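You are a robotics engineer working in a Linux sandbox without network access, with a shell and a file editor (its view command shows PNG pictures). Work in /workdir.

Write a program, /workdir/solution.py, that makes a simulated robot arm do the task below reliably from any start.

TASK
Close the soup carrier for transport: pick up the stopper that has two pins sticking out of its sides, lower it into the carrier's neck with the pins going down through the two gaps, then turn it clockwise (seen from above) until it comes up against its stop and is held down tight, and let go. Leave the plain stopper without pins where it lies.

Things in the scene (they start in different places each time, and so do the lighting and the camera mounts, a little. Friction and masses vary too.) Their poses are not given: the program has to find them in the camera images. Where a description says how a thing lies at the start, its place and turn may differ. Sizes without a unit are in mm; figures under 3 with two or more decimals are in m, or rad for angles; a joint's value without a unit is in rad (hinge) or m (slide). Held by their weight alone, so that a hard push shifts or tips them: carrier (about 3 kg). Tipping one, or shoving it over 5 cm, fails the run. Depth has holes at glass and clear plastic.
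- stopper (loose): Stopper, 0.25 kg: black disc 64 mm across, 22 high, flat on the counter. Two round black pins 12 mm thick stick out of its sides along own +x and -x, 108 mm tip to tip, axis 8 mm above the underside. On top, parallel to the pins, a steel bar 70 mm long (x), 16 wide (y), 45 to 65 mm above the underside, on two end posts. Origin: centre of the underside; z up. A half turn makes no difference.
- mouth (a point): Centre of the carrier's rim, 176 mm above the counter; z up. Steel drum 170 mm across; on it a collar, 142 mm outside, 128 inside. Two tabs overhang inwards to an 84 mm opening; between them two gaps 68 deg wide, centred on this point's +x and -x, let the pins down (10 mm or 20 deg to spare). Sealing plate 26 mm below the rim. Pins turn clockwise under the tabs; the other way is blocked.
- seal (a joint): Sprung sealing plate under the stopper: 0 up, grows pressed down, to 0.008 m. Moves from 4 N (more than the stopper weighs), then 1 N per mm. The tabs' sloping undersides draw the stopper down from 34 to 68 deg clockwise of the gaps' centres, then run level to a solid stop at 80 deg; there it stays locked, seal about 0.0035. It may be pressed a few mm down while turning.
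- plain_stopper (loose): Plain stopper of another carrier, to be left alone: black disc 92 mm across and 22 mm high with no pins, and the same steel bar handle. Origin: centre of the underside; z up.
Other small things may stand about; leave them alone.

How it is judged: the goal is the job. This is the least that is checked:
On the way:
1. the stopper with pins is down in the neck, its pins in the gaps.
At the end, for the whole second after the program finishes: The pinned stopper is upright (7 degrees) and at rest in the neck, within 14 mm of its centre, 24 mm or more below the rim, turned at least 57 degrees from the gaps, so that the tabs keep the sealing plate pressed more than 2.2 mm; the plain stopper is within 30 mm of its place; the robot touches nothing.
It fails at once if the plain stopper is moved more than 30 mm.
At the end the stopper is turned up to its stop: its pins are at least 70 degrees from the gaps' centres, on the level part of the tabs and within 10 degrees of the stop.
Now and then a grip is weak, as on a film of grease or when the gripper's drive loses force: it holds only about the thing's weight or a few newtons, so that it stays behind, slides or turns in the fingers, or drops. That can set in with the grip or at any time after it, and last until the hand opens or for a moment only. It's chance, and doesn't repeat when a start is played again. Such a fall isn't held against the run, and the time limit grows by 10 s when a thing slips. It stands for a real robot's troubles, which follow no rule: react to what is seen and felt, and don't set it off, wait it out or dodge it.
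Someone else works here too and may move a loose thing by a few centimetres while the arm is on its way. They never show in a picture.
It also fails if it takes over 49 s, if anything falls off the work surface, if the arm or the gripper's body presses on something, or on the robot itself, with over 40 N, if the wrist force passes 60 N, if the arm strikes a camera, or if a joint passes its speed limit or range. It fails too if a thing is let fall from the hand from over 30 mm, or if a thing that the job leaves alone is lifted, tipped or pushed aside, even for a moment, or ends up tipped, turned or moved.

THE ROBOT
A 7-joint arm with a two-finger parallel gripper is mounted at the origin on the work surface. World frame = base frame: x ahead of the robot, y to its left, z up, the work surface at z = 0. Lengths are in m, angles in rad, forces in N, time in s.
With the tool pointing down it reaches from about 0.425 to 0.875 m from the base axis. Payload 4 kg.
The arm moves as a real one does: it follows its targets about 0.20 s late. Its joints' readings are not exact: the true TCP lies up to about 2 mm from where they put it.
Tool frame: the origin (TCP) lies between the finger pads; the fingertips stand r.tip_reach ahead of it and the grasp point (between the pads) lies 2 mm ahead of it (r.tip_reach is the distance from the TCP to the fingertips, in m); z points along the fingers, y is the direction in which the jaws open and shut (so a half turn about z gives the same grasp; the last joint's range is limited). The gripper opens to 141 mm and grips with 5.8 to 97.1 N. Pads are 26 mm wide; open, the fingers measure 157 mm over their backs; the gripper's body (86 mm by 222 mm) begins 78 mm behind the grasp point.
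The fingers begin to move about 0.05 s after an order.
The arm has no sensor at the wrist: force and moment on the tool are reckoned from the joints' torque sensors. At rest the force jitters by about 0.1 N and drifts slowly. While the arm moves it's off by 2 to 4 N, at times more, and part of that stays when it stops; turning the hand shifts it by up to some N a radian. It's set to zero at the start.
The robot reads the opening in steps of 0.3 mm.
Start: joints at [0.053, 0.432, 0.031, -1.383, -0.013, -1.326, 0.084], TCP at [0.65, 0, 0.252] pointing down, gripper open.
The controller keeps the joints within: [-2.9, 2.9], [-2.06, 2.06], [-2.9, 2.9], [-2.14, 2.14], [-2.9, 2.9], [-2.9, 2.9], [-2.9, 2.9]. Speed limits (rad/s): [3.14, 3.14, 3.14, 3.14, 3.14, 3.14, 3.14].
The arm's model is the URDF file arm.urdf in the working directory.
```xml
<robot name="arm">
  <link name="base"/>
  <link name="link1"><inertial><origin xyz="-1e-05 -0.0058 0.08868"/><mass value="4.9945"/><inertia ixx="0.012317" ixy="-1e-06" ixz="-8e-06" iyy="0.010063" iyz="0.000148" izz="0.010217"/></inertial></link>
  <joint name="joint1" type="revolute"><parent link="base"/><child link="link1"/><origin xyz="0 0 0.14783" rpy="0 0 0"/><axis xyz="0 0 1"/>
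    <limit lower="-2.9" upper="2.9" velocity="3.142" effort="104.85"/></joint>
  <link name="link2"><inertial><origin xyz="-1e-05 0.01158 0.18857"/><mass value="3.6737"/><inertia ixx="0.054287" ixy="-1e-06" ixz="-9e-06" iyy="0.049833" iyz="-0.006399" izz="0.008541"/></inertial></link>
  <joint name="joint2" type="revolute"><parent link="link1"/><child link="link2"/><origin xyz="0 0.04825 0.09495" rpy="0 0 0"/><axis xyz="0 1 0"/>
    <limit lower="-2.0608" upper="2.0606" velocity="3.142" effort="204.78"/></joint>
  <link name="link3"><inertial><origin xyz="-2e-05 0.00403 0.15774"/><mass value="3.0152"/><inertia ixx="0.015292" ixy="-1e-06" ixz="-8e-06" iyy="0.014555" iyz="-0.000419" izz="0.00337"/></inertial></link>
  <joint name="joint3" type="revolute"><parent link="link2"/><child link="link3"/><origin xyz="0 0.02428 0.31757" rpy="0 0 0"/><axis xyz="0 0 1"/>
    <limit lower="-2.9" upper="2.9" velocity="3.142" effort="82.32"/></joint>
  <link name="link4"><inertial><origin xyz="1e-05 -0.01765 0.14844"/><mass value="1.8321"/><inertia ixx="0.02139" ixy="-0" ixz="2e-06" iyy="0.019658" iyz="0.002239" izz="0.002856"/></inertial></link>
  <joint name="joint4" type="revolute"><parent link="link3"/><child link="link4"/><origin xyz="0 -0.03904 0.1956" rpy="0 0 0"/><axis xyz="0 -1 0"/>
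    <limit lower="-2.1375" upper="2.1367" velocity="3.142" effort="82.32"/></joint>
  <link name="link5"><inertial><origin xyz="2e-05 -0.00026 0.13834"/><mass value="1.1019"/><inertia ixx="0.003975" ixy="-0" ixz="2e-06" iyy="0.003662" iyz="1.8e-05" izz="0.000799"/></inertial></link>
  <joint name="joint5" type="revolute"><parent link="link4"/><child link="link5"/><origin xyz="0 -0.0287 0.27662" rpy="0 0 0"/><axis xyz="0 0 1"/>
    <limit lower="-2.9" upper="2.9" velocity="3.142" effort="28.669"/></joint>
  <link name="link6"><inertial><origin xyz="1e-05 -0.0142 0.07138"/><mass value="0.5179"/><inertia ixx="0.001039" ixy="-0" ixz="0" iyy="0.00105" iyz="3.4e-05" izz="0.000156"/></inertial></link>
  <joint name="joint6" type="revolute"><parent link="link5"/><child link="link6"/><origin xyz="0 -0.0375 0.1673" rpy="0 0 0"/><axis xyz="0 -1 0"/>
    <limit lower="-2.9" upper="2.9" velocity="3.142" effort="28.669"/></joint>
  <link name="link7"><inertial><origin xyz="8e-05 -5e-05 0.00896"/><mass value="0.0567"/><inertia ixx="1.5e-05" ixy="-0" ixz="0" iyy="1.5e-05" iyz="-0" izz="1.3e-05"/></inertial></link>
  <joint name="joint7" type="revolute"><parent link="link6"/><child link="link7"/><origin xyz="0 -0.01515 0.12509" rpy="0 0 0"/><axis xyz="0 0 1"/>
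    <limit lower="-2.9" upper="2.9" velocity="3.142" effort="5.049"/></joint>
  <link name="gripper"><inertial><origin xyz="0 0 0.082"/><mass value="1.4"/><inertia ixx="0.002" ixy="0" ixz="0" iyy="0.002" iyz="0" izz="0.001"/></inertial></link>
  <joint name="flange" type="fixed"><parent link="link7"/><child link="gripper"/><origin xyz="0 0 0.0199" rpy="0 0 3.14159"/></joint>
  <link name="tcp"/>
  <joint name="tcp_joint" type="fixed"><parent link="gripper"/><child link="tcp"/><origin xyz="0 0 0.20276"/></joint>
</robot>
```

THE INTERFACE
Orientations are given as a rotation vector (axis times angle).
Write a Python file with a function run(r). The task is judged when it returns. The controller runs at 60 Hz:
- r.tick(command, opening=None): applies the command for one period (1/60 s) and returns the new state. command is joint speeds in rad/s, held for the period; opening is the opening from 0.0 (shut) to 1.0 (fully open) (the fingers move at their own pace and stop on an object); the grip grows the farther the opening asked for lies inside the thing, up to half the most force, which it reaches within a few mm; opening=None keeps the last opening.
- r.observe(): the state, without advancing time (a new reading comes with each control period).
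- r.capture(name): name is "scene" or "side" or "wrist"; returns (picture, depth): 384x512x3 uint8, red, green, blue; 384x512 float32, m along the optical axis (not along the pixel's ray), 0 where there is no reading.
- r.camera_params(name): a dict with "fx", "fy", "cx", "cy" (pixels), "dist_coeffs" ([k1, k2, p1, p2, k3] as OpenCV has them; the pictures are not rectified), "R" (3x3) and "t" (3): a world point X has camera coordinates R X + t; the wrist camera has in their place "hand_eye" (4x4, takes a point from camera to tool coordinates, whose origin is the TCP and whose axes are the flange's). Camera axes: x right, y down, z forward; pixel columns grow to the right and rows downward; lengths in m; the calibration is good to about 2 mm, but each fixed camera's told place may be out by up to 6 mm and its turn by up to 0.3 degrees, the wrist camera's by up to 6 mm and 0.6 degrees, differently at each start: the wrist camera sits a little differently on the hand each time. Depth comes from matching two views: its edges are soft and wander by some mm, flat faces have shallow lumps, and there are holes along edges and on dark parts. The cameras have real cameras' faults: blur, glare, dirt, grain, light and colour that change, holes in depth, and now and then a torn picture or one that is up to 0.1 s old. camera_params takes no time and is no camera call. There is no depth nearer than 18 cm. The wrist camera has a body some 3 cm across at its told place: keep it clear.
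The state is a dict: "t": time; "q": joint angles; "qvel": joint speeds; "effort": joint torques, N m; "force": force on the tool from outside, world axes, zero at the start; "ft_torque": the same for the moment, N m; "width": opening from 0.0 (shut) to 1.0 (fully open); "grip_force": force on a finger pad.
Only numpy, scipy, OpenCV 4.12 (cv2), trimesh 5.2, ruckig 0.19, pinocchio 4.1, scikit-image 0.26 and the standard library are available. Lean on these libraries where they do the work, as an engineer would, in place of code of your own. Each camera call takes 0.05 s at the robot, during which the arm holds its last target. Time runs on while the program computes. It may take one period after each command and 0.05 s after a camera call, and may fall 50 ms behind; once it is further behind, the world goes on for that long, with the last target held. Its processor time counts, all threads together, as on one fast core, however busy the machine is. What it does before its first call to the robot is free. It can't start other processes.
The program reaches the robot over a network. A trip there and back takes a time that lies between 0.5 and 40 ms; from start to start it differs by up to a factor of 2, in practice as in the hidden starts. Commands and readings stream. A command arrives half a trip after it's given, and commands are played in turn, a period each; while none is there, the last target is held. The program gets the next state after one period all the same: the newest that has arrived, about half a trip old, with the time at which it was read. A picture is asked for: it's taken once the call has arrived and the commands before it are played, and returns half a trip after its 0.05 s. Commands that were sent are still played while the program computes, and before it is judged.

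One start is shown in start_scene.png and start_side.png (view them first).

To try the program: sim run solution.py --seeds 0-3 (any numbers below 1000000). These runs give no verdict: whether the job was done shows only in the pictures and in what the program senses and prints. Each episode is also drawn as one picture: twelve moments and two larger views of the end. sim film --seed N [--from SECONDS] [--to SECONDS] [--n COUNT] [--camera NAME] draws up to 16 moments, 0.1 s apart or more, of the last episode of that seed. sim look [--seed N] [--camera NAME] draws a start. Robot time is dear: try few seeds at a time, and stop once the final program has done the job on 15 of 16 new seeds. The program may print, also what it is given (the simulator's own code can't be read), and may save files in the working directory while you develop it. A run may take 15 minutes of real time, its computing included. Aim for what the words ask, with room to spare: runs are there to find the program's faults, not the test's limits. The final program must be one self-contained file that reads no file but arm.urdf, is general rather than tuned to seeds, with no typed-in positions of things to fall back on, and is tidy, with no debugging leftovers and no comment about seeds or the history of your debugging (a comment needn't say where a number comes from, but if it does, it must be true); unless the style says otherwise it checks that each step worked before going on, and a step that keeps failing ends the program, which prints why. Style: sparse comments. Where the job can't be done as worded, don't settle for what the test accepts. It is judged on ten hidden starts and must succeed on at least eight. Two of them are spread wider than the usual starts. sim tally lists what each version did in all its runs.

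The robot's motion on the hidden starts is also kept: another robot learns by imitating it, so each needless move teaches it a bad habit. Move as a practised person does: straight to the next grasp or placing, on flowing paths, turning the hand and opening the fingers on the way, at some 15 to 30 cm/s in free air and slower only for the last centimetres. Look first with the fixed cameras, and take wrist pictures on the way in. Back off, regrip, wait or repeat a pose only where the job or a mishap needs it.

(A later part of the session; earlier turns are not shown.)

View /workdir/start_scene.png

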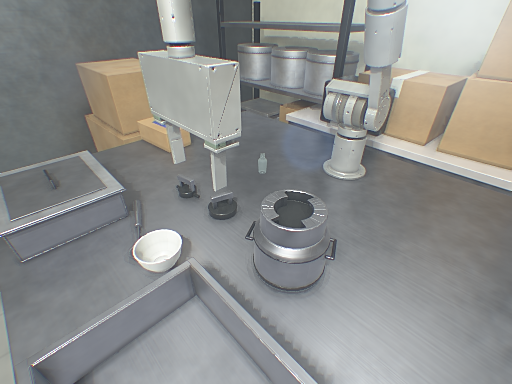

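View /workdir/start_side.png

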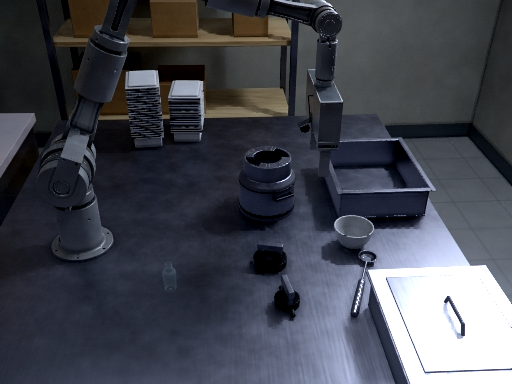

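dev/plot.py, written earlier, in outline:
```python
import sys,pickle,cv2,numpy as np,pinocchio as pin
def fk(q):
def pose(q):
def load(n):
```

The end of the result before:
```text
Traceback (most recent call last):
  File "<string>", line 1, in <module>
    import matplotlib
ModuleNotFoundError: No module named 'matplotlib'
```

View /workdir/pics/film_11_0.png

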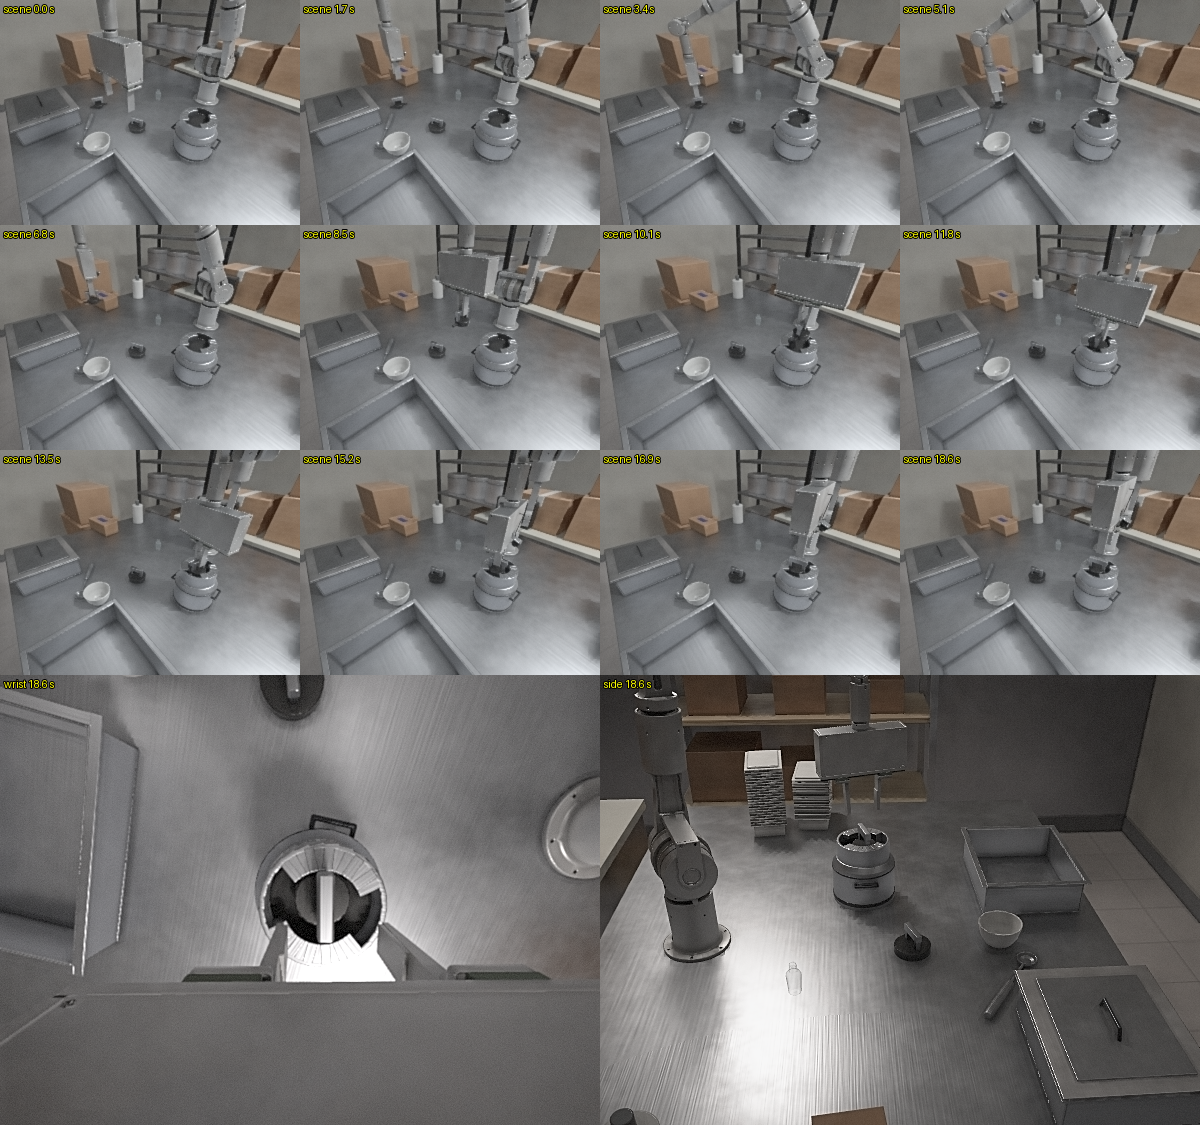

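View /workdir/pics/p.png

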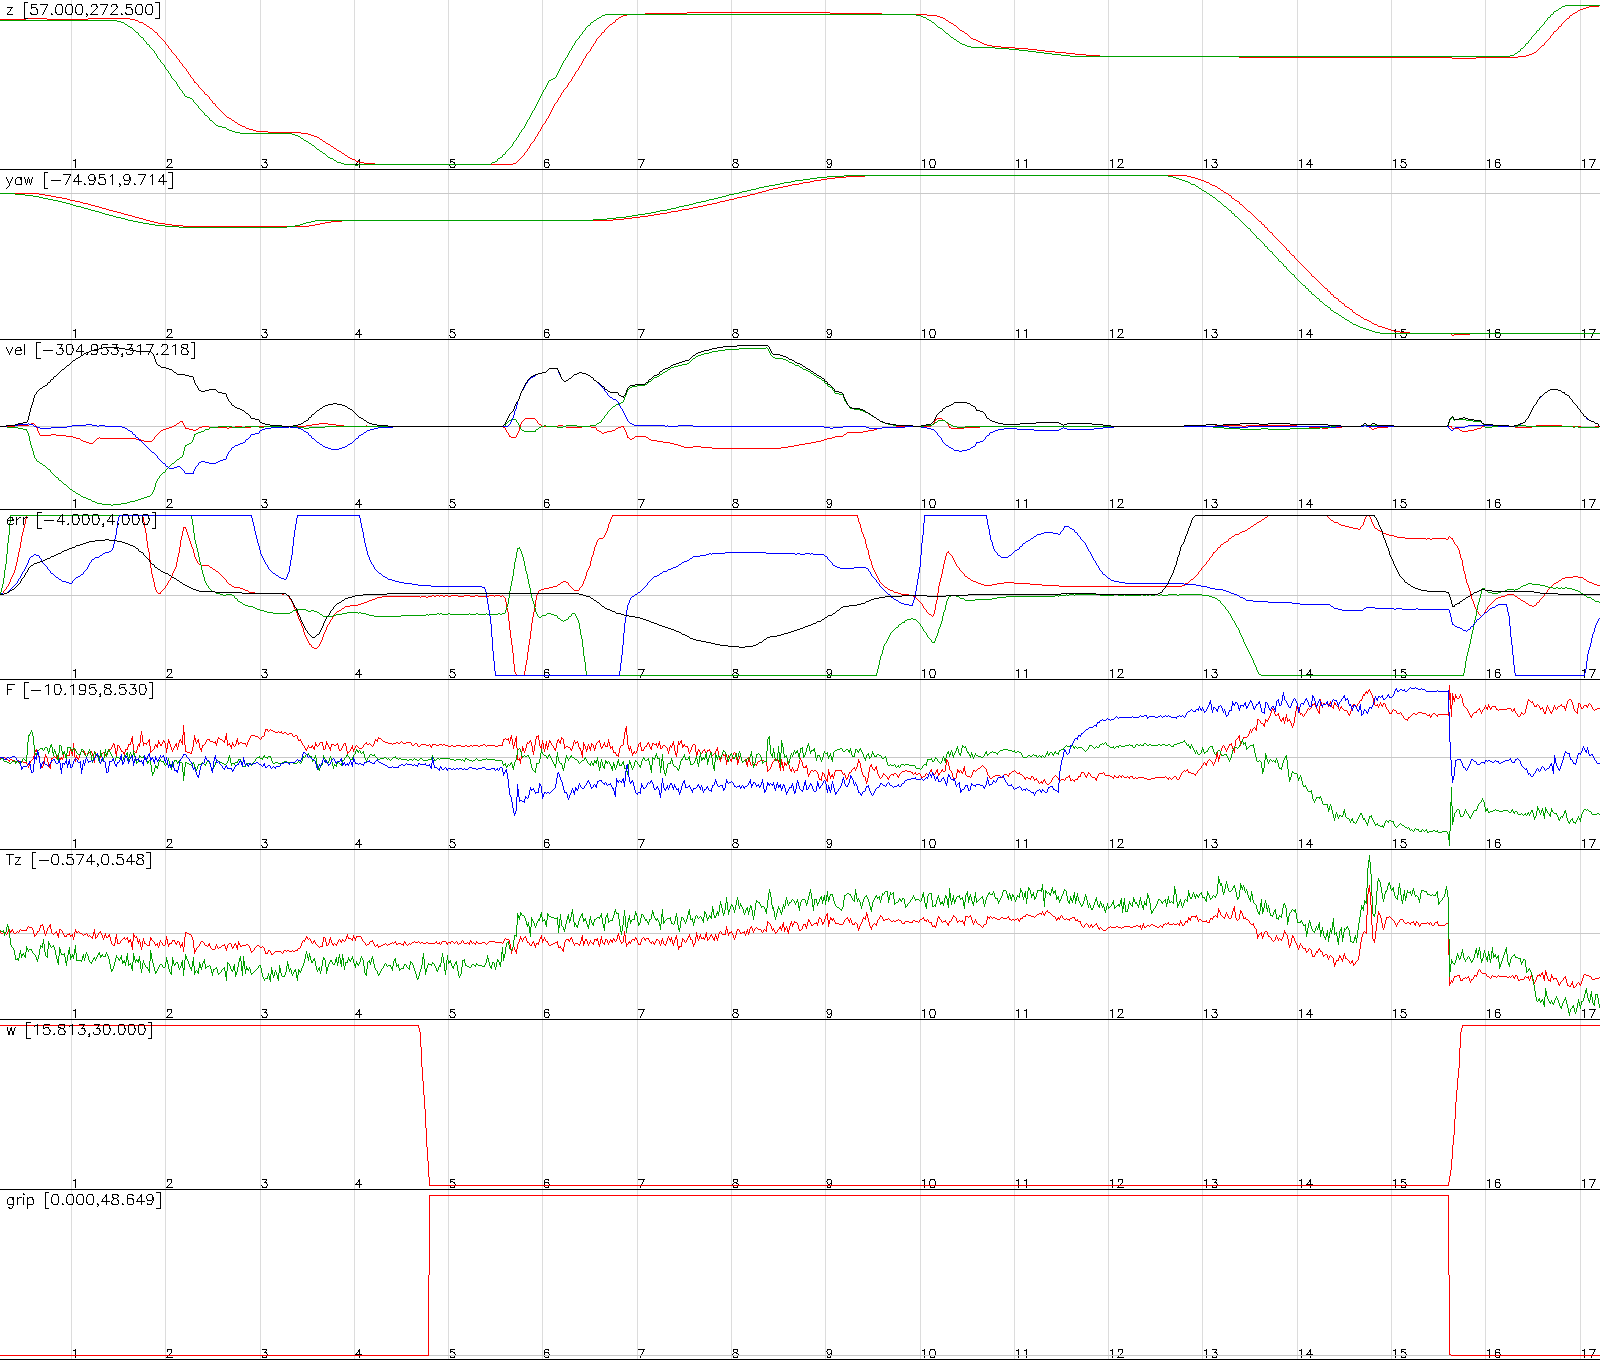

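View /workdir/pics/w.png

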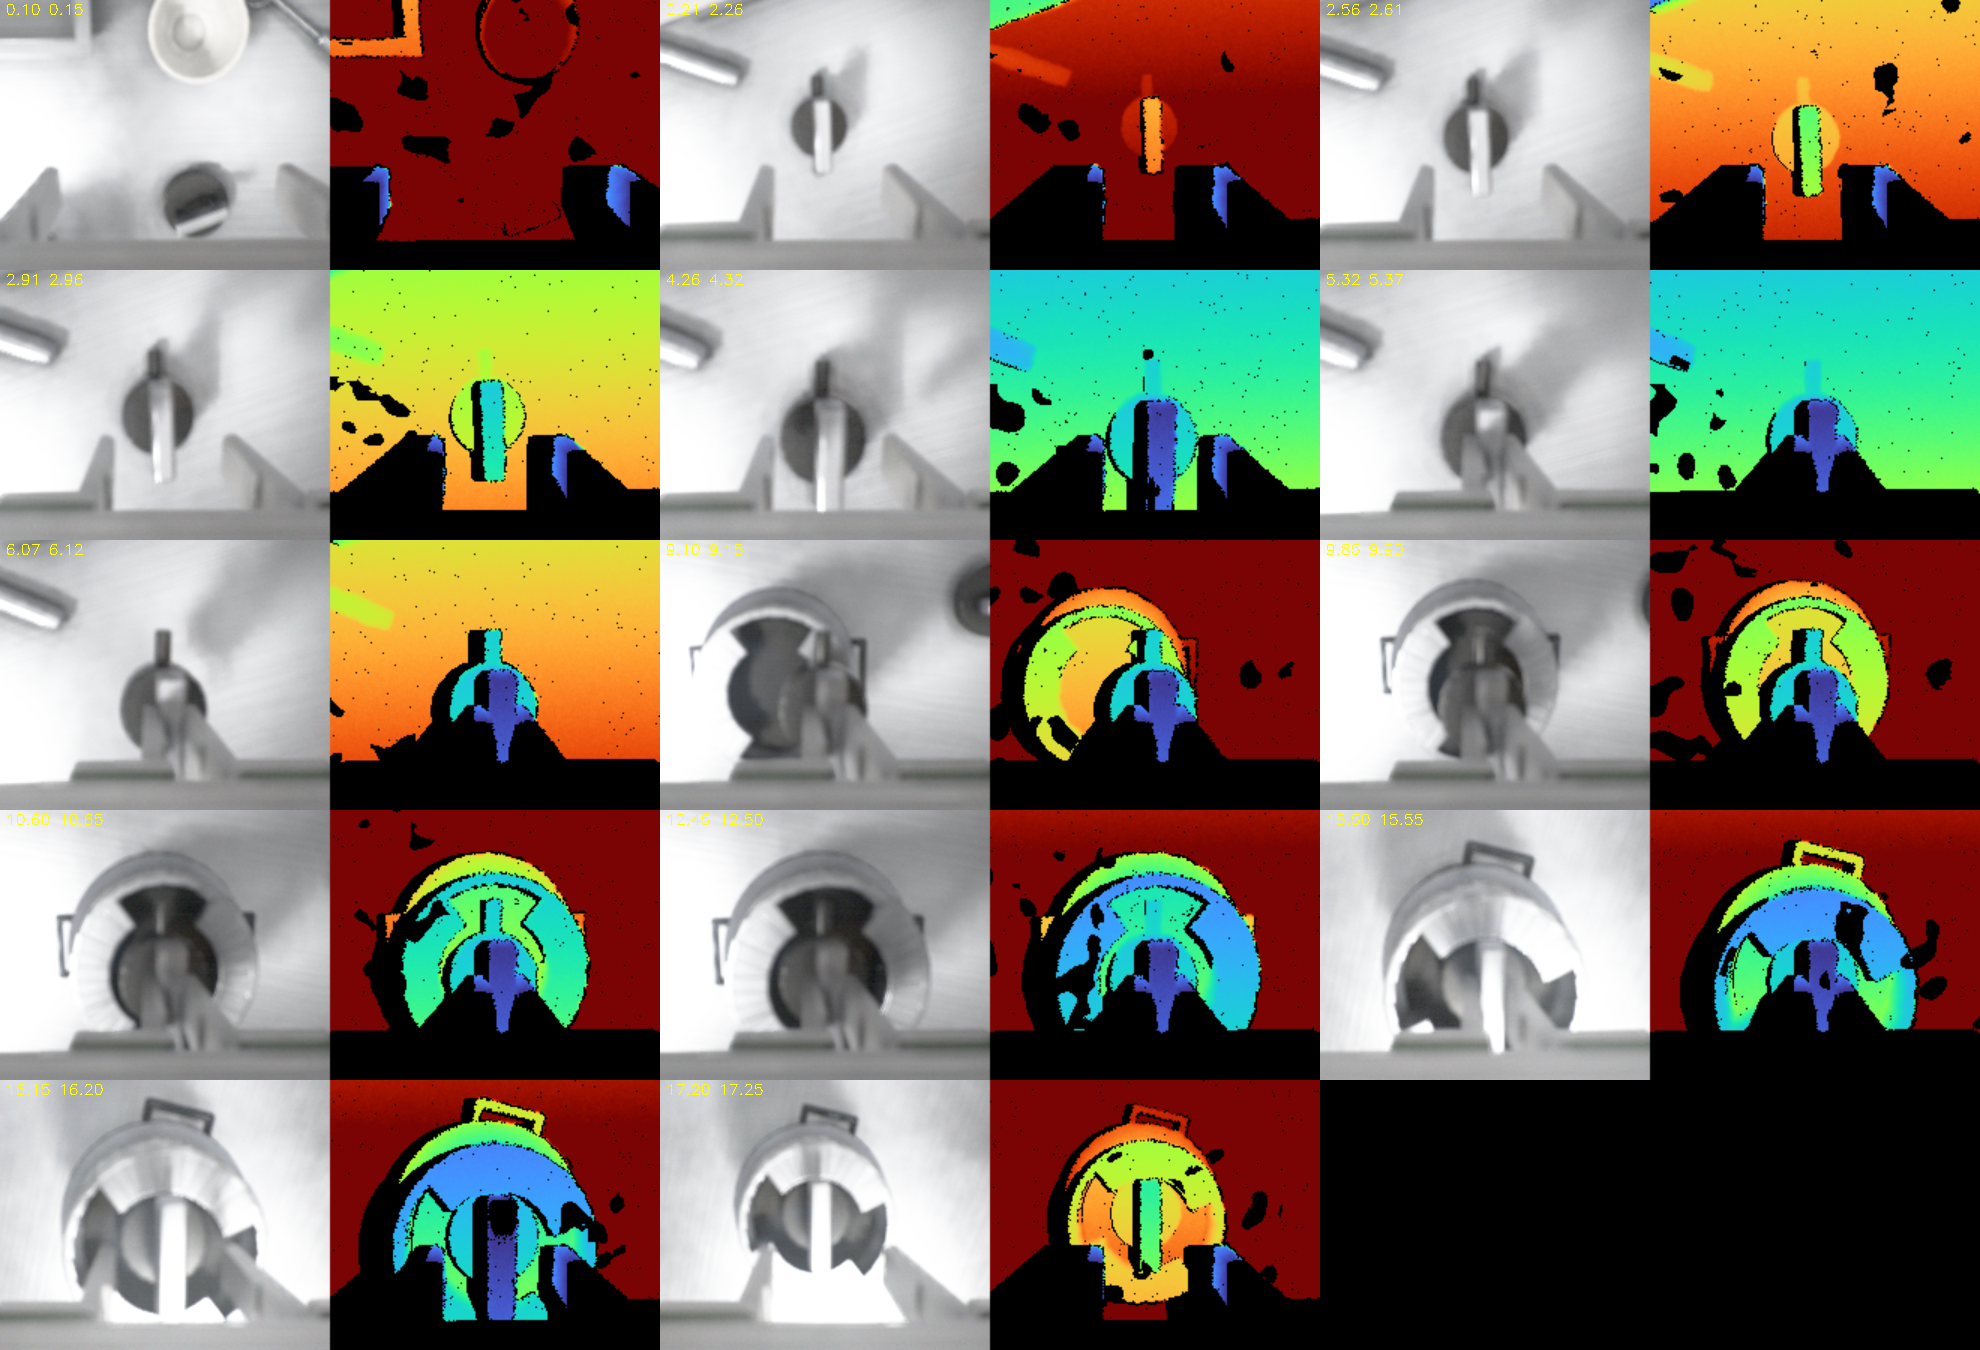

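```bash
cd /workdir; cat > dev/num.py <<'E'
import sys;sys.path.insert(0,'dev')
from plot import *
np.set_printoptions(precision=2,suppress=True,linewidth=220)
d=load(sys.argv[1]);t=d['t']
for i in np.flatnonzero((t>float(sys.argv[2]))&(t<float(sys.argv[3])))[::int(sys.argv[4])]:
    print(f'{t[i]:.2f}',d['P'][i],(d['P']-d['C'])[i],'F',d['force'][i],'T',d['ft_torque'][i],f"w {d['width'][i]*141:.1f} g {d['grip_force'][i]:.0f}",np.degrees(d['q'][i]).round(1) if len(sys.argv)>5 else '')
E
python dev/num.py r17798824 10.8 16.4 6 q; python dev/num.py r17801640 10.8 16.4 6;python dev/num.py r17798305 9.8 15.4 6
```

```text
10.82 [422.55 202.25 216.47   9.68] [ 0.55 -0.15  2.05  0.03] F [-2.1   0.45 -2.5 ] T [0.1  0.35 0.1 ] w 15.8 g 49 [  19.     5.2   13.5 -110.1   -1.4  -64.8   23.4]
10.92 [422.61 202.31 215.44   9.68] [ 0.61 -0.09  1.9   0.03] F [-1.91  0.98 -2.85] T [0.18 0.34 0.1 ] w 15.8 g 49 [  19.1    5.2   13.5 -110.2   -1.4  -64.7   23.5]
11.02 [422.6  202.32 214.55   9.68] [ 0.6  -0.08  2.21  0.04] F [-1.64  0.63 -3.54] T [0.07 0.28 0.09] w 15.8 g 49 [  19.1    5.3   13.5 -110.2   -1.4  -64.5   23.5]
11.12 [422.57 202.32 213.5    9.68] [ 0.57 -0.08  2.61  0.04] F [-2.5   0.06 -3.84] T [-0.02  0.41  0.12] w 15.8 g 49 [  19.1    5.3   13.5 -110.3   -1.4  -64.4   23.5]
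11.22 [422.53 202.32 212.23   9.68] [ 0.53 -0.07  2.94  0.04] F [-2.66  0.31 -4.36] T [-0.03  0.44  0.11] w 15.8 g 49 [  19.1    5.4   13.5 -110.4   -1.4  -64.2   23.5]
11.32 [422.49 202.33 210.77   9.69] [ 0.49 -0.07  3.11  0.04] F [-2.58 -0.01 -3.99] T [-0.04  0.42  0.12] w 15.8 g 49 [  19.1    5.5   13.5 -110.6   -1.4  -64.    23.5]
11.42 [422.47 202.34 209.2    9.69] [ 0.47 -0.06  3.09  0.05] F [-2.35  0.26 -3.69] T [0.02 0.39 0.12] w 15.8 g 49 [  19.1    5.5   13.5 -110.7   -1.5  -63.8   23.5]
11.52 [422.44 202.38 208.03   9.7 ] [ 0.44 -0.01  3.29  0.06] F [-2.48  1.04  0.24] T [0.12 0.41 0.11] w 15.8 g 49 [  19.1    5.6   13.5 -110.8   -1.5  -63.7   23.6]
11.62 [422.42 202.41 206.92   9.71] [0.42 0.01 3.29 0.07] F [-2.59  1.39  1.58] T [0.19 0.41 0.11] w 15.8 g 49 [  19.1    5.7   13.5 -110.9   -1.5  -63.5   23.6]
11.72 [422.41 202.42 205.66   9.71] [0.41 0.02 2.78 0.07] F [-1.69  1.2   2.83] T [0.13 0.25 0.05] w 15.8 g 49 [  19.2    5.7   13.5 -111.    -1.5  -63.4   23.6]
11.82 [422.43 202.41 204.53   9.7 ] [0.42 0.01 2.01 0.06] F [-2.13  1.42  3.51] T [0.21 0.42 0.06] w 15.8 g 49 [  19.2    5.8   13.5 -111.1   -1.5  -63.2   23.6]
11.92 [422.44 202.39 203.72   9.69] [ 0.44 -0.01  1.22  0.04] F [-1.77  1.59  4.38] T [0.21 0.36 0.04] w 15.8 g 49 [  19.2    5.8   13.5 -111.2   -1.5  -63.1   23.6]
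12.02 [422.44 202.39 203.28   9.68] [ 0.44 -0.01  0.78  0.04] F [-2.17  1.22  4.39] T [0.12 0.41 0.05] w 15.8 g 49 [  19.2    5.8   13.5 -111.2   -1.5  -63.    23.6]
12.12 [422.44 202.39 203.14   9.68] [ 0.44 -0.01  0.64  0.03] F [-2.07  1.44  4.7 ] T [0.16 0.42 0.04] w 15.8 g 49 [  19.2    5.9   13.5 -111.2   -1.5  -63.    23.6]
12.22 [422.44 202.39 203.09   9.68] [ 0.44 -0.01  0.59  0.03] F [-2.39  1.53  4.7 ] T [0.16 0.43 0.04] w 15.8 g 49 [  19.2    5.9   13.5 -111.2   -1.5  -63.    23.6]
12.32 [422.44 202.39 203.07   9.68] [ 0.44 -0.01  0.57  0.03] F [-2.31  1.5   4.7 ] T [0.18 0.45 0.05] w 15.8 g 49 [  19.2    5.9   13.5 -111.2   -1.5  -63.    23.6]
12.42 [422.43 202.4  203.06   9.68] [ 0.43 -0.    0.56  0.03] F [-2.49  1.47  4.66] T [0.17 0.46 0.05] w 15.8 g 49 [  19.2    5.9   13.5 -111.2   -1.5  -63.    23.6]
12.57 [422.44 202.39 203.07   9.68] [ 0.44 -0.    0.57  0.18] F [-2.33  1.55  4.75] T [0.18 0.43 0.04] w 15.8 g 49 [  19.2    5.9   13.5 -111.2   -1.5  -63.    23.6]
12.67 [422.44 202.4  203.06   9.66] [0.44 0.   0.56 0.94] F [-2.52  1.36  4.78] T [0.16 0.47 0.06] w 15.8 g 49 [  19.2    5.9   13.5 -111.2   -1.5  -63.    23.7]
12.77 [422.44 202.4  203.05   9.62] [0.44 0.   0.55 2.31] F [-2.04  1.77  4.83] T [0.27 0.37 0.09] w 15.8 g 49 [  19.2    5.9   13.5 -111.2   -1.5  -63.    23.7]
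12.87 [422.71 202.43 203.03   8.74] [0.71 0.03 0.53 3.48] F [-1.77  1.14  5.5 ] T [0.16 0.28 0.09] w 15.8 g 49 [  19.3    5.9   13.4 -111.2   -1.6  -63.    24.6]
12.97 [423.19 202.43 202.97   7.26] [1.18 0.03 0.47 4.64] F [-1.4   0.43  6.06] T [0.02 0.23 0.09] w 15.8 g 49 [  19.3    5.9   13.3 -111.2   -1.6  -62.9   26.1]
13.07 [423.79 202.35 202.87   5.19] [ 1.79 -0.05  0.37  5.76] F [-0.17  1.19  6.27] T [0.05 0.03 0.08] w 15.8 g 49 [  19.4    5.9   13.2 -111.2   -1.6  -62.8   28.1]
13.17 [424.37 202.11 202.79   2.56] [ 2.37 -0.28  0.29  6.81] F [-0.46  0.85  5.97] T [-0.06 -0.02  0.17] w 15.8 g 49 [  19.6    5.9   13.  -111.2   -1.7  -62.7   30.7]
13.27 [424.75 201.58 202.65  -0.66] [ 2.75 -0.82  0.15  7.72] F [ 1.18 -0.08  5.13] T [-0.19 -0.34  0.11] w 15.8 g 49 [  19.7    5.9   12.8 -111.2   -1.7  -62.6   33.9]
13.37 [425.05 200.76 202.47  -4.42] [ 3.04 -1.64 -0.03  8.48] F [2.31 1.07 6.39] T [ 0.08 -0.59  0.09] w 15.8 g 49 [  19.8    6.    12.6 -111.2   -1.7  -62.6   37.5]
13.47 [425.25 199.77 202.25  -8.61] [ 3.25 -2.63 -0.25  9.11] F [2.41 0.94 5.84] T [ 0.01 -0.62  0.1 ] w 15.8 g 49 [  20.     6.    12.3 -111.2   -1.7  -62.6   41.6]
13.57 [425.58 198.76 202.18 -13.19] [ 3.58 -3.64 -0.32  9.58] F [ 3.17 -0.14  6.23] T [-0.16 -0.73  0.03] w 15.8 g 49 [  20.1    6.    12.  -111.2   -1.7  -62.6   46. ]
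13.67 [425.86 197.83 202.15 -18.03] [ 3.86 -4.56 -0.35  9.94] F [4.54 0.5  6.43] T [-0.09 -0.9   0.01] w 15.8 g 49 [  20.4    6.1   11.6 -111.1   -1.7  -62.6   50.8]
13.77 [426.14 196.82 202.14 -23.12] [ 4.14 -5.58 -0.36 10.11] F [ 4.94 -0.48  5.48] T [-0.3  -0.93 -0.04] w 15.8 g 49 [  20.7    6.1   11.2 -111.1   -1.7  -62.6   55.7]
13.87 [426.44 195.75 202.12 -28.37] [ 4.44 -6.65 -0.38 10.12] F [ 4.05 -0.1   6.81] T [-0.18 -0.81  0.02] w 15.8 g 49 [  21.     6.2   10.8 -111.    -1.7  -62.6   60.8]
13.97 [426.73 194.81 202.1  -33.57] [ 4.73 -7.59 -0.4  10.08] F [ 4.27 -1.8   6.9 ] T [-0.51 -0.77 -0.04] w 15.8 g 49 [  21.3    6.2   10.4 -111.    -1.8  -62.6   66. ]
14.07 [426.92 193.93 202.01 -38.71] [ 4.91 -8.47 -0.49  9.92] F [ 4.86 -3.34  6.23] T [-0.82 -0.76 -0.11] w 15.8 g 49 [  21.6    6.3   10.  -111.    -1.9  -62.6   71.1]
14.17 [426.75 193.15 202.03 -43.79] [ 4.75 -9.25 -0.47  9.57] F [ 6.23 -4.6   7.29] T [-1.03 -1.05 -0.16] w 15.8 g 49 [  21.9    6.3    9.7 -110.9   -1.9  -62.7   76.2]
14.27 [426.26 192.59 202.03 -48.71] [ 4.25 -9.81 -0.47  9.04] F [ 5.87 -5.23  6.05] T [-1.09 -0.98 -0.14] w 15.8 g 49 [  22.2    6.3    9.3 -110.9   -1.9  -62.8   81. ]
14.37 [425.73 192.29 201.91 -53.37] [  3.73 -10.11  -0.59   8.37] F [ 5.99 -5.79  6.42] T [-1.24 -0.93 -0.17] w 15.8 g 49 [  22.5    6.4    9.  -110.8   -1.8  -62.9   85.7]
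14.47 [425.49 192.27 201.75 -57.69] [  3.49 -10.12  -0.75   7.58] F [ 6.03 -6.81  6.71] T [-1.4  -0.87 -0.18] w 15.8 g 49 [  22.7    6.4    8.7 -110.8   -1.8  -62.9   89.9]
14.57 [425.37 192.27 201.72 -61.61] [  3.37 -10.13  -0.78   6.67] F [ 5.31 -7.51  6.3 ] T [-1.52 -0.71 -0.21] w 15.8 g 49 [  23.     6.5    8.5 -110.8   -1.8  -62.9   93.8]
14.67 [425.33 192.26 201.71 -65.05] [  3.33 -10.14  -0.79   5.67] F [ 6.74 -6.45  6.24] T [-1.33 -1.   -0.09] w 15.8 g 49 [  23.2    6.5    8.2 -110.7   -1.7  -62.9   97.2]
14.77 [425.92 192.54 201.88 -67.77] [ 3.92 -9.86 -0.62  4.79] F [ 7.96 -6.88  5.91] T [-1.4  -1.22  0.33] w 15.8 g 49 [  23.4    6.5    8.  -110.7   -1.8  -62.8   99.9]
14.87 [425.25 192.91 201.83 -70.21] [ 3.25 -9.49 -0.67  3.56] F [ 5.88 -7.86  7.2 ] T [-1.59 -0.8   0.16] w 15.8 g 49 [  23.6    6.5    7.9 -110.7   -1.7  -62.9  102.4]
14.97 [425.02 193.21 201.8  -72.02] [ 3.01 -9.19 -0.7   2.3 ] F [ 5.53 -7.52  7.43] T [-1.53 -0.7   0.11] w 15.8 g 49 [  23.7    6.6    7.8 -110.6   -1.6  -62.9  104.2]
15.07 [424.89 193.4  201.8  -73.19] [ 2.89 -9.   -0.7   1.17] F [ 5.24 -8.03  7.76] T [-1.66 -0.68  0.07] w 15.8 g 49 [  23.8    6.6    7.7 -110.6   -1.6  -62.9  105.3]
15.17 [424.84 193.5  201.79 -73.78] [ 2.84 -8.9  -0.71  0.57] F [ 4.43 -8.3   7.88] T [-1.72 -0.55  0.07] w 15.8 g 49 [  23.8    6.6    7.6 -110.6   -1.6  -62.9  105.9]
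15.27 [424.83 193.54 201.8  -74.04] [ 2.82 -8.86 -0.7   0.31] F [ 5.04 -8.43  8.12] T [-1.73 -0.65  0.08] w 15.8 g 49 [  23.8    6.6    7.6 -110.6   -1.5  -62.9  106.2]
15.37 [424.79 193.56 201.78 -74.15] [ 2.79 -8.84 -0.72  0.21] F [ 5.07 -8.42  7.75] T [-1.75 -0.66  0.07] w 15.8 g 49 [  23.8    6.6    7.6 -110.6   -1.5  -62.9  106.3]
15.47 [424.81 193.57 201.79 -74.19] [ 2.81 -8.83 -0.71  0.17] F [ 5.06 -8.61  7.72] T [-1.75 -0.64  0.08] w 15.8 g 49 [  23.8    6.6    7.6 -110.6   -1.5  -62.9  106.3]
15.62 [424.92 193.85 201.72 -74.4 ] [ 2.92 -8.55 -0.78 -0.04] F [  8.53 -10.2    2.92] T [-1.6  -1.32 -0.37] w 16.4 g 0 [  23.8    6.6    7.6 -110.6   -1.5  -62.8  106.5]
15.72 [424.18 197.03 200.88 -74.76] [ 2.18 -5.36 -1.62 -0.4 ] F [ 7.12 -6.13 -0.21] T [-1.04 -1.16 -0.3 ] w 26.7 g 0 [  23.9    6.6    7.8 -110.6   -1.2  -62.7  106.9]
15.82 [422.42 199.64 200.76 -74.44] [ 0.41 -2.76 -1.74 -0.08] F [ 5.43 -6.66 -1.07] T [-1.14 -0.88 -0.31] w 40.6 g 0 [  24.1    6.7    7.9 -110.6   -1.1  -62.8  106.9]
15.92 [421.16 201.8  201.25 -74.17] [-0.85 -0.6  -1.25  0.19] F [ 5.52 -5.77 -0.74] T [-0.99 -0.9  -0.28] w 54.9 g 0 [  24.4    6.7    7.9 -110.6   -1.1  -62.9  106.9]
16.02 [421.32 202.58 201.69 -74.13] [-0.68  0.18 -0.81  0.23] F [ 5.67 -5.98 -0.39] T [-1.03 -0.96 -0.3 ] w 67.3 g 0 [  24.4    6.7    7.9 -110.5   -1.1  -63.   106.9]
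16.12 [421.81 202.47 201.97 -74.17] [-0.19  0.07 -0.53  0.18] F [ 5.72 -6.12 -0.46] T [-1.05 -0.94 -0.31] w 70.1 g 0 [  24.4    6.7    7.9 -110.4   -1.1  -63.   106.9]
16.27 [422.02 202.67 202.2  -74.17] [ 0.02  0.27 -1.85  0.19] F [ 5.8  -6.41 -0.08] T [-1.08 -0.97 -0.31] w 70.4 g 0 [  24.4    6.7    7.9 -110.4   -1.1  -63.   106.9]
16.37 [421.78 202.76 202.63 -74.17] [-0.22  0.37 -9.21  0.19] F [ 4.92 -6.66 -0.43] T [-1.14 -0.8  -0.32] w 70.4 g 0 [  24.4    6.7    7.9 -110.3   -1.1  -63.1  106.9]
10.81 [520.23 199.62 215.72  63.24] [-0.09  1.05  1.85  0.22] F [3.01 5.18 0.23] T [ 0.16 -0.1   0.12] w 0.3 g 0 
10.91 [520.38 199.4  214.84  63.2 ] [0.06 0.82 2.07 0.18] F [3.21 5.83 0.16] T [ 0.16 -0.08  0.16] w 0.3 g 0 
11.01 [520.45 199.24 213.86  63.17] [0.13 0.67 2.47 0.15] F [3.17 5.86 0.06] T [ 0.16 -0.09  0.14] w 0.3 g 0 
11.11 [520.55 198.95 212.67  63.14] [0.23 0.38 2.84 0.11] F [ 2.91  6.3  -0.55] T [ 0.12 -0.03  0.19] w 0.3 g 0 
11.21 [520.67 198.59 211.26  63.1 ] [0.35 0.02 3.06 0.07] F [2.49 5.15 0.2 ] T [ 0.15 -0.07  0.13] w 0.3 g 0 
11.31 [520.75 198.35 209.73  63.07] [ 0.44 -0.22  3.11  0.04] F [ 2.51  4.87 -0.21] T [ 0.12 -0.05  0.12] w 0.3 g 0 
11.41 [520.81 198.15 208.14  63.04] [ 0.49 -0.42  2.98  0.02] F [2.81 5.53 0.43] T [ 0.2  -0.1   0.17] w 0.3 g 0 
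11.51 [520.86 198.04 206.62  63.03] [ 0.54 -0.53  2.65  0.01] F [3.32 5.14 0.26] T [ 0.16 -0.07  0.11] w 0.3 g 0 
11.61 [520.9  197.91 205.25  63.02] [ 0.59 -0.66  2.16 -0.01] F [ 2.64  5.75 -0.07] T [ 0.15 -0.05  0.16] w 0.3 g 0 
11.71 [520.94 197.8  204.12  63.  ] [ 0.62 -0.77  1.52 -0.02] F [ 2.42  5.05 -0.49] T [ 0.11 -0.03  0.15] w 0.3 g 0 
11.81 [520.97 197.71 203.31  62.99] [ 0.65 -0.86  0.81 -0.03] F [ 2.01  5.19 -0.77] T [ 0.09 -0.01  0.18] w 0.3 g 0 
11.91 [520.99 197.69 202.88  62.99] [ 0.68 -0.88  0.38 -0.03] F [ 2.43  4.98 -0.52] T [ 0.11 -0.02  0.15] w 0.3 g 0 
12.01 [521.   197.68 202.69  62.99] [ 0.69 -0.89  0.19 -0.04] F [ 2.49  4.67 -0.31] T [ 0.11 -0.04  0.12] w 0.3 g 0 
12.11 [521.02 197.68 202.62  62.99] [ 0.7  -0.89  0.12 -0.04] F [ 2.38  4.49 -0.22] T [ 0.12 -0.04  0.12] w 0.3 g 0 
12.21 [521.02 197.68 202.58  62.99] [ 0.7  -0.9   0.08 -0.04] F [ 2.45  4.79 -0.2 ] T [ 0.11 -0.03  0.12] w 0.3 g 0 
12.31 [521.02 197.66 202.58  62.99] [ 0.7  -0.91  0.08 -0.04] F [ 2.47  4.78 -0.1 ] T [ 0.13 -0.05  0.13] w 0.3 g 0 
12.46 [520.94 197.84 202.56  63.01] [ 0.63 -0.73  0.06  0.02] F [2.18 4.65 0.28] T [ 0.14 -0.05  0.14] w 0.3 g 0 
12.56 [520.89 197.97 202.56  62.99] [ 0.57 -0.61  0.06  0.55] F [2.42 4.81 0.47] T [ 0.16 -0.09  0.14] w 0.3 g 0 
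12.66 [520.83 198.02 202.52  62.73] [ 0.51 -0.56  0.02  1.5 ] F [1.76 5.74 0.97] T [ 0.2  -0.1   0.22] w 0.3 g 0 
12.76 [520.76 197.81 202.41  62.01] [ 0.44 -0.76 -0.09  2.62] F [1.1  5.74 1.03] T [ 0.23 -0.09  0.28] w 0.3 g 0 
12.86 [520.62 197.5  202.22  60.75] [ 0.31 -1.07 -0.28  3.8 ] F [2.32 5.94 0.3 ] T [ 0.18 -0.09  0.2 ] w 0.3 g 0 
12.96 [520.42 197.05 201.95  58.92] [ 0.1  -1.52 -0.55  4.98] F [3.09 5.54 0.34] T [ 0.17 -0.09  0.18] w 0.3 g 0 
13.06 [519.9  196.82 201.52  56.49] [-0.42 -1.76 -0.98  6.08] F [2.58 5.51 0.15] T [ 0.16 -0.07  0.21] w 0.3 g 0 
13.16 [519.28 196.54 201.01  53.51] [-1.04 -2.04 -1.49  7.1 ] F [1.53 4.32 0.15] T [ 0.14 -0.04  0.21] w 0.3 g 0 
13.26 [518.76 196.29 200.56  50.02] [-1.56 -2.29 -1.94  8.  ] F [3.13 5.44 0.03] T [ 0.16 -0.08  0.24] w 0.3 g 0 
13.36 [518.7  196.26 200.54  46.07] [-1.62 -2.31 -1.96  8.77] F [2.99 3.7  0.6 ] T [ 0.14 -0.11  0.16] w 0.3 g 0 
13.46 [518.69 196.25 200.54  41.71] [-1.62 -2.32 -1.96  9.39] F [2.87 4.77 0.83] T [ 0.16 -0.14  0.27] w 0.3 g 0 
13.56 [518.68 196.25 200.54  37.01] [-1.64 -2.32 -1.96  9.85] F [ 2.68  3.18 -0.18] T [ 0.09 -0.05  0.17] w 0.3 g 0 
13.66 [518.68 196.28 200.55  32.05] [-1.64 -2.29 -1.95 10.14] F [2.71 3.11 0.7 ] T [ 0.1  -0.13  0.2 ] w 0.3 g 0 
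13.76 [518.6  196.56 200.54  26.9 ] [-1.71 -2.01 -1.96 10.27] F [ 2.54  3.07 -0.69] T [ 0.07 -0.    0.23] w 0.3 g 0 
13.86 [518.46 197.59 200.52  21.7 ] [-1.85 -0.98 -1.98 10.27] F [ 1.14  2.62 -0.48] T [ 0.05 -0.01  0.22] w 0.3 g 0 
13.96 [518.66 198.69 200.49  16.48] [-1.66  0.12 -2.01 10.1 ] F [1.22 2.08 0.76] T [ 0.06 -0.1   0.17] w 0.3 g 0 
14.06 [518.57 199.03 200.5   11.31] [-1.75  0.46 -2.    9.75] F [1.29 2.28 0.37] T [ 0.06 -0.08  0.21] w 0.3 g 0 
14.16 [518.56 199.03 200.48   6.33] [-1.76  0.46 -2.02  9.28] F [0.81 1.28 0.52] T [ 0.03 -0.05  0.12] w 0.3 g 0 
14.26 [518.59 199.01 200.48   1.58] [-1.73  0.44 -2.02  8.66] F [0.11 0.57 0.31] T [ 0.   -0.01  0.08] w 0.3 g 0 
14.36 [518.59 199.03 200.48  -2.86] [-1.73  0.45 -2.02  7.91] F [-0.6   0.44 -0.46] T [0.04 0.05 0.02] w 0.3 g 0 
14.46 [518.6  199.06 200.48  -6.92] [-1.71  0.49 -2.02  7.04] F [-0.64  0.36 -0.93] T [ 0.03  0.08 -0.01] w 0.3 g 0 
14.56 [518.62 199.04 200.48 -10.55] [-1.7   0.47 -2.02  6.05] F [-0.1   0.78  0.  ] T [ 0.02 -0.01  0.05] w 0.3 g 0 
14.66 [518.63 199.08 200.48 -13.67] [-1.69  0.5  -2.02  4.97] F [-1.03  0.05 -0.25] T [ 0.01  0.04 -0.06] w 0.3 g 0 
14.76 [518.63 199.07 200.47 -16.25] [-1.68  0.5  -2.03  3.81] F [-1.   -0.11 -0.14] T [-0.02  0.05 -0.09] w 0.3 g 0 
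14.86 [518.64 199.09 200.47 -18.23] [-1.68  0.51 -2.03  2.6 ] F [-1.26  0.36 -0.39] T [ 0.02  0.07 -0.04] w 0.3 g 0 
14.96 [519.19 199.13 200.95 -19.57] [-1.13  0.56 -1.55  1.41] F [-1.72 -0.24  0.19] T [-0.03  0.03 -0.11] w 0.3 g 0 
15.06 [520.04 198.9  201.64 -20.35] [-0.28  0.32 -0.86  0.63] F [-1.45 -0.5  -0.44] T [ 0.01  0.07 -0.11] w 0.3 g 0 
15.16 [520.64 198.6  202.09 -20.72] [ 0.33  0.02 -0.41  0.25] F [-1.92 -1.18  0.24] T [-0.04  0.04 -0.17] w 0.3 g 0 
15.26 [520.98 198.44 202.33 -20.88] [ 0.67 -0.14 -0.17  0.1 ] F [-1.27 -0.74 -0.81] T [ 0.01  0.08 -0.12] w 0.3 g 0 
15.36 [521.09 198.33 202.47 -20.94] [ 0.78 -0.24 -0.03  0.04] F [-1.31 -0.76 -0.45] T [ 0.01  0.06 -0.11] w 0.3 g 0 
15.51 [520.99 198.14 202.58 -20.97] [ 0.68 -0.44  0.08  0.01] F [-1.28 -0.78 -0.45] T [-0.    0.06 -0.13] w 0.3 g 0 
15.61 [520.96 198.08 202.61 -20.97] [ 0.65 -0.49  0.11  0.  ] F [-1.38 -0.82 -0.63] T [ 0.01  0.09 -0.13] w 7.1 g 0 
15.71 [520.94 198.06 202.64 -20.98] [ 0.62 -0.52  0.14 -0.  ] F [-1.69 -0.81 -0.68] T [ 0.    0.08 -0.14] w 20.5 g 0 
15.81 [520.91 198.04 202.64 -20.98] [ 0.6  -0.53  0.14 -0.  ] F [-1.54 -0.64 -0.65] T [ 0.01  0.1  -0.12] w 34.7 g 0 
15.91 [520.91 198.05 202.65 -20.98] [ 0.6  -0.53  0.15 -0.  ] F [-1.81 -0.49 -0.77] T [ 0.02  0.1  -0.14] w 49.0 g 0 
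16.01 [520.89 198.03 202.64 -20.98] [ 0.57 -0.54  0.14 -0.  ] F [-1.89 -0.84 -0.67] T [ 0.02  0.09 -0.16] w 63.3 g 0 
16.16 [520.89 198.03 202.66 -20.98] [ 0.58 -0.55 -0.23 -0.  ] F [-1.86 -0.88 -0.77] T [ 0.01  0.1  -0.15] w 70.1 g 0 
16.26 [520.81 197.99 202.78 -20.98] [ 0.5  -0.59 -5.81 -0.01] F [-2.08 -0.65 -0.77] T [ 0.02  0.1  -0.14] w 70.4 g 0 
16.36 [520.62 197.87 204.22 -20.99] [  0.3   -0.7  -15.78  -0.02] F [-1.85 -0.86 -0.85] T [ 0.    0.07 -0.15] w 70.4 g 0 
9.81 [573.37 151.78 216.15  13.65] [ 0.8  -1.66  1.99 -0.05] F [-0.29  0.31 -2.96] T [-0.06 -0.01 -0.03] w 15.8 g 49 
9.91 [573.42 151.87 215.26  13.64] [ 0.86 -1.57  2.09 -0.06] F [ 0.09 -0.49 -3.89] T [ 0.08  0.01 -0.  ] w 15.8 g 49 
10.01 [573.31 152.25 214.34  13.67] [ 0.74 -1.19  2.46 -0.03] F [ 0.04 -0.35 -3.18] T [0.02 0.   0.01] w 15.8 g 49 
10.11 [573.2  152.61 213.21  13.7 ] [ 0.63 -0.83  2.84 -0.  ] F [ 0.37 -0.37 -3.78] T [0.06 0.03 0.03] w 15.8 g 49 
10.21 [573.1  152.81 211.85  13.71] [ 0.53 -0.64  3.1   0.01] F [ 0.41 -0.35 -3.49] T [0.04 0.03 0.03] w 15.8 g 49 
10.31 [573.1  152.83 210.35  13.72] [ 0.53 -0.61  3.21  0.02] F [ 0.86 -0.46 -3.64] T [0.06 0.03 0.06] w 15.8 g 49 
10.41 [573.08 152.87 208.75  13.72] [ 0.51 -0.58  3.13  0.02] F [ 0.23 -0.33 -2.97] T [0.03 0.02 0.01] w 15.8 g 49 
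10.51 [573.04 152.9  207.5   13.73] [ 0.47 -0.55  3.17  0.03] F [-0.35 -0.13 -0.14] T [ 0.12  0.04 -0.03] w 15.8 g 49 
10.61 [573.02 152.97 206.71  13.72] [ 0.45 -0.47  3.37  0.02] F [-0.47 -1.03  0.75] T [-0.05  0.04 -0.03] w 15.8 g 49 
10.71 [573.01 152.97 205.45  13.72] [ 0.44 -0.47  2.74  0.02] F [0.53 0.22 2.41] T [-0.13  0.21  0.11] w 15.8 g 49 
10.81 [573.01 152.98 204.44  13.72] [ 0.44 -0.47  1.94  0.02] F [-0.27 -0.34  3.53] T [-0.11  0.28  0.06] w 15.8 g 49 
10.91 [573.01 152.98 203.75  13.72] [ 0.45 -0.47  1.25  0.02] F [-0.82 -1.2   3.86] T [-0.07  0.31  0.02] w 15.8 g 49 
11.01 [573.01 152.97 203.35  13.72] [ 0.45 -0.47  0.85  0.02] F [-0.86 -1.61  4.51] T [-0.07  0.36  0.04] w 15.8 g 49 
11.11 [573.02 152.99 203.11  13.72] [ 0.45 -0.46  0.61  0.03] F [-0.82 -1.3   4.95] T [-0.13  0.37  0.04] w 15.8 g 49 
11.21 [573.03 152.99 202.96  13.72] [ 0.46 -0.45  0.46  0.02] F [-0.95 -1.44  5.17] T [-0.14  0.36  0.04] w 15.8 g 49 
11.31 [573.03 152.98 202.89  13.72] [ 0.46 -0.46  0.39  0.02] F [-1.   -1.29  5.5 ] T [-0.16  0.38  0.05] w 15.8 g 49 
11.41 [573.02 152.97 202.88  13.72] [ 0.45 -0.47  0.38  0.02] F [-1.11 -1.23  5.4 ] T [-0.16  0.36  0.04] w 15.8 g 49 
11.56 [573.02 152.97 202.88  13.72] [ 0.45 -0.48  0.38  0.36] F [-1.11 -1.25  5.35] T [-0.15  0.37  0.04] w 15.8 g 49 
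11.66 [573.02 152.97 202.86  13.71] [ 0.45 -0.47  0.36  1.33] F [-0.96 -1.15  5.5 ] T [-0.07  0.35  0.06] w 15.8 g 49 
11.76 [573.08 153.07 202.79  13.28] [ 0.51 -0.38  0.29  2.53] F [ 0.28 -0.79  5.9 ] T [-0.13  0.24  0.16] w 15.8 g 49 
11.86 [573.24 153.11 202.64  12.24] [ 0.68 -0.34  0.14  3.74] F [0.23 0.66 5.53] T [0.05 0.07 0.13] w 15.8 g 49 
11.96 [573.37 153.02 202.32  10.58] [ 0.8  -0.43 -0.18  4.9 ] F [0.75 0.24 6.29] T [0.   0.03 0.15] w 15.8 g 49 
12.06 [573.51 152.87 201.9    8.32] [ 0.94 -0.57 -0.6   6.  ] F [ 0.62 -0.57  5.75] T [0.02 0.01 0.12] w 15.8 g 49 
12.16 [573.66 152.65 201.58   5.49] [ 1.09 -0.8  -0.93  7.01] F [0.25 0.21 6.22] T [-0.11 -0.05  0.08] w 15.8 g 49 
12.26 [573.78 152.38 201.63   2.13] [ 1.21 -1.06 -0.87  7.92] F [ 0.46 -0.98  5.72] T [-0.08 -0.09  0.09] w 15.8 g 49 
12.36 [573.91 152.03 201.65  -1.73] [ 1.34 -1.42 -0.85  8.69] F [ 1.6  -0.01  7.29] T [-0.25 -0.07  0.17] w 15.8 g 49 
12.46 [574.15 151.49 201.7   -6.02] [ 1.58 -1.95 -0.8   9.3 ] F [ 0.72 -0.94  6.88] T [-0.19 -0.17  0.06] w 15.8 g 49 
12.56 [574.46 150.78 201.74 -10.68] [ 1.89 -2.66 -0.76  9.75] F [ 0.86 -0.48  6.31] T [-0.15 -0.22  0.09] w 15.8 g 49 
12.66 [574.81 149.91 201.78 -15.63] [ 2.24 -3.53 -0.72 10.03] F [ 1.84 -1.58  6.84] T [-0.11 -0.19  0.16] w 15.8 g 49 
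12.76 [575.22 148.86 201.82 -20.79] [ 2.65 -4.58 -0.68 10.14] F [ 0.36 -0.97  6.06] T [-0.09 -0.34  0.04] w 15.8 g 49 
12.86 [575.49 148.   201.86 -26.  ] [ 2.92 -5.44 -0.64 10.17] F [ 1.08 -2.45  6.4 ] T [-0.36 -0.28  0.11] w 15.8 g 49 
12.96 [575.63 147.29 201.84 -31.2 ] [ 3.06 -6.16 -0.66 10.08] F [ 1.13 -1.57  6.38] T [-0.44 -0.14  0.1 ] w 15.8 g 49 
13.06 [575.69 146.59 201.81 -36.35] [ 3.12 -6.85 -0.69  9.84] F [ 0.87 -2.78  5.61] T [-0.38 -0.12  0.14] w 15.8 g 49 
13.16 [575.47 145.94 201.86 -41.36] [ 2.9  -7.5  -0.64  9.44] F [-0.27 -3.26  6.47] T [-0.4  -0.08  0.14] w 15.8 g 49 
13.26 [575.05 145.52 201.88 -46.19] [ 2.48 -7.93 -0.62  8.88] F [-0.84 -2.54  6.75] T [-0.46 -0.14  0.06] w 15.8 g 49 
13.36 [574.65 145.39 201.81 -50.75] [ 2.08 -8.05 -0.69  8.17] F [-0.71 -3.29  6.03] T [-0.41 -0.    0.15] w 15.8 g 49 
13.46 [574.48 145.44 201.74 -54.94] [ 1.91 -8.01 -0.76  7.34] F [-1.64 -3.24  6.32] T [-0.43  0.02  0.14] w 15.8 g 49 
13.56 [574.42 145.45 201.72 -58.7 ] [ 1.85 -7.99 -0.78  6.41] F [-1.24 -2.67  5.67] T [-0.42 -0.04  0.16] w 15.8 g 49 
13.66 [575.73 145.91 201.79 -61.91] [ 3.16 -7.54 -0.71  5.44] F [ 0.82 -2.34  5.03] T [-0.41 -0.13  0.32] w 15.8 g 49 
13.76 [575.81 146.25 201.76 -64.62] [ 3.24 -7.2  -0.74  4.36] F [ 0.08 -2.82  4.9 ] T [-0.29 -0.12  0.39] w 15.8 g 49 
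13.86 [575.27 146.54 201.76 -66.77] [ 2.7  -6.9  -0.74  3.2 ] F [-0.31 -3.17  5.87] T [-0.29 -0.06  0.51] w 15.8 g 49 
13.96 [574.86 146.7  201.75 -68.35] [ 2.29 -6.74 -0.75  1.95] F [-0.89 -1.9   5.29] T [-0.29 -0.13  0.46] w 15.8 g 49 
14.06 [574.63 146.78 201.76 -69.31] [ 2.06 -6.66 -0.74  0.99] F [-1.02 -2.36  5.11] T [-0.31 -0.15  0.49] w 15.8 g 49 
14.16 [574.51 146.82 201.76 -69.76] [ 1.95 -6.62 -0.74  0.54] F [-0.25 -2.21  5.76] T [-0.31 -0.08  0.5 ] w 15.8 g 49 
14.26 [574.48 146.84 201.77 -69.96] [ 1.91 -6.6  -0.73  0.34] F [-0.37 -2.12  5.51] T [-0.3  -0.11  0.5 ] w 15.8 g 49 
14.36 [574.46 146.85 201.76 -70.04] [ 1.89 -6.59 -0.74  0.26] F [-0.64 -1.95  5.68] T [-0.31 -0.1   0.48] w 15.8 g 49 
14.46 [574.46 146.86 201.77 -70.07] [ 1.89 -6.59 -0.73  0.23] F [-0.52 -1.73  5.69] T [-0.32 -0.09  0.48] w 15.8 g 49 
14.61 [574.66 148.53 201.01 -70.74] [ 2.09 -4.92 -1.49 -0.44] F [-0.5  -1.61 -1.06] T [-0.01 -0.08  0.05] w 18.9 g 0 
14.71 [573.66 150.19 200.65 -70.68] [ 1.09 -3.25 -1.85 -0.38] F [-1.27 -1.97 -1.23] T [ 0.09 -0.12  0.13] w 31.3 g 0 
14.81 [572.28 151.15 200.72 -70.57] [-0.29 -2.29 -1.78 -0.27] F [-2.43 -1.59 -0.82] T [ 0.07 -0.11  0.08] w 45.3 g 0 
14.91 [571.77 151.95 201.29 -70.5 ] [-0.8  -1.49 -1.21 -0.2 ] F [-1.98 -1.64 -0.43] T [ 0.06 -0.08  0.1 ] w 59.5 g 0 
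15.01 [572.09 152.62 201.71 -70.45] [-0.48 -0.83 -0.79 -0.15] F [-2.13 -1.05  0.02] T [ 0.03 -0.09  0.04] w 68.8 g 0 
15.11 [572.35 152.89 201.95 -70.44] [-0.22 -0.56 -0.55 -0.14] F [-2.72 -0.8  -0.26] T [ 0.04 -0.12  0.02] w 70.4 g 0 
15.26 [572.57 153.04 202.14 -70.44] [ 0.   -0.41 -3.82 -0.14] F [-2.42 -1.05 -0.36] T [ 0.05 -0.11  0.04] w 70.4 g 0 
15.36 [572.47 153.06 203.   -70.43] [ -0.09  -0.38 -12.67  -0.13] F [-2.21 -0.72 -0.38] T [ 0.02 -0.1   0.01] w 70.4 g 0
```

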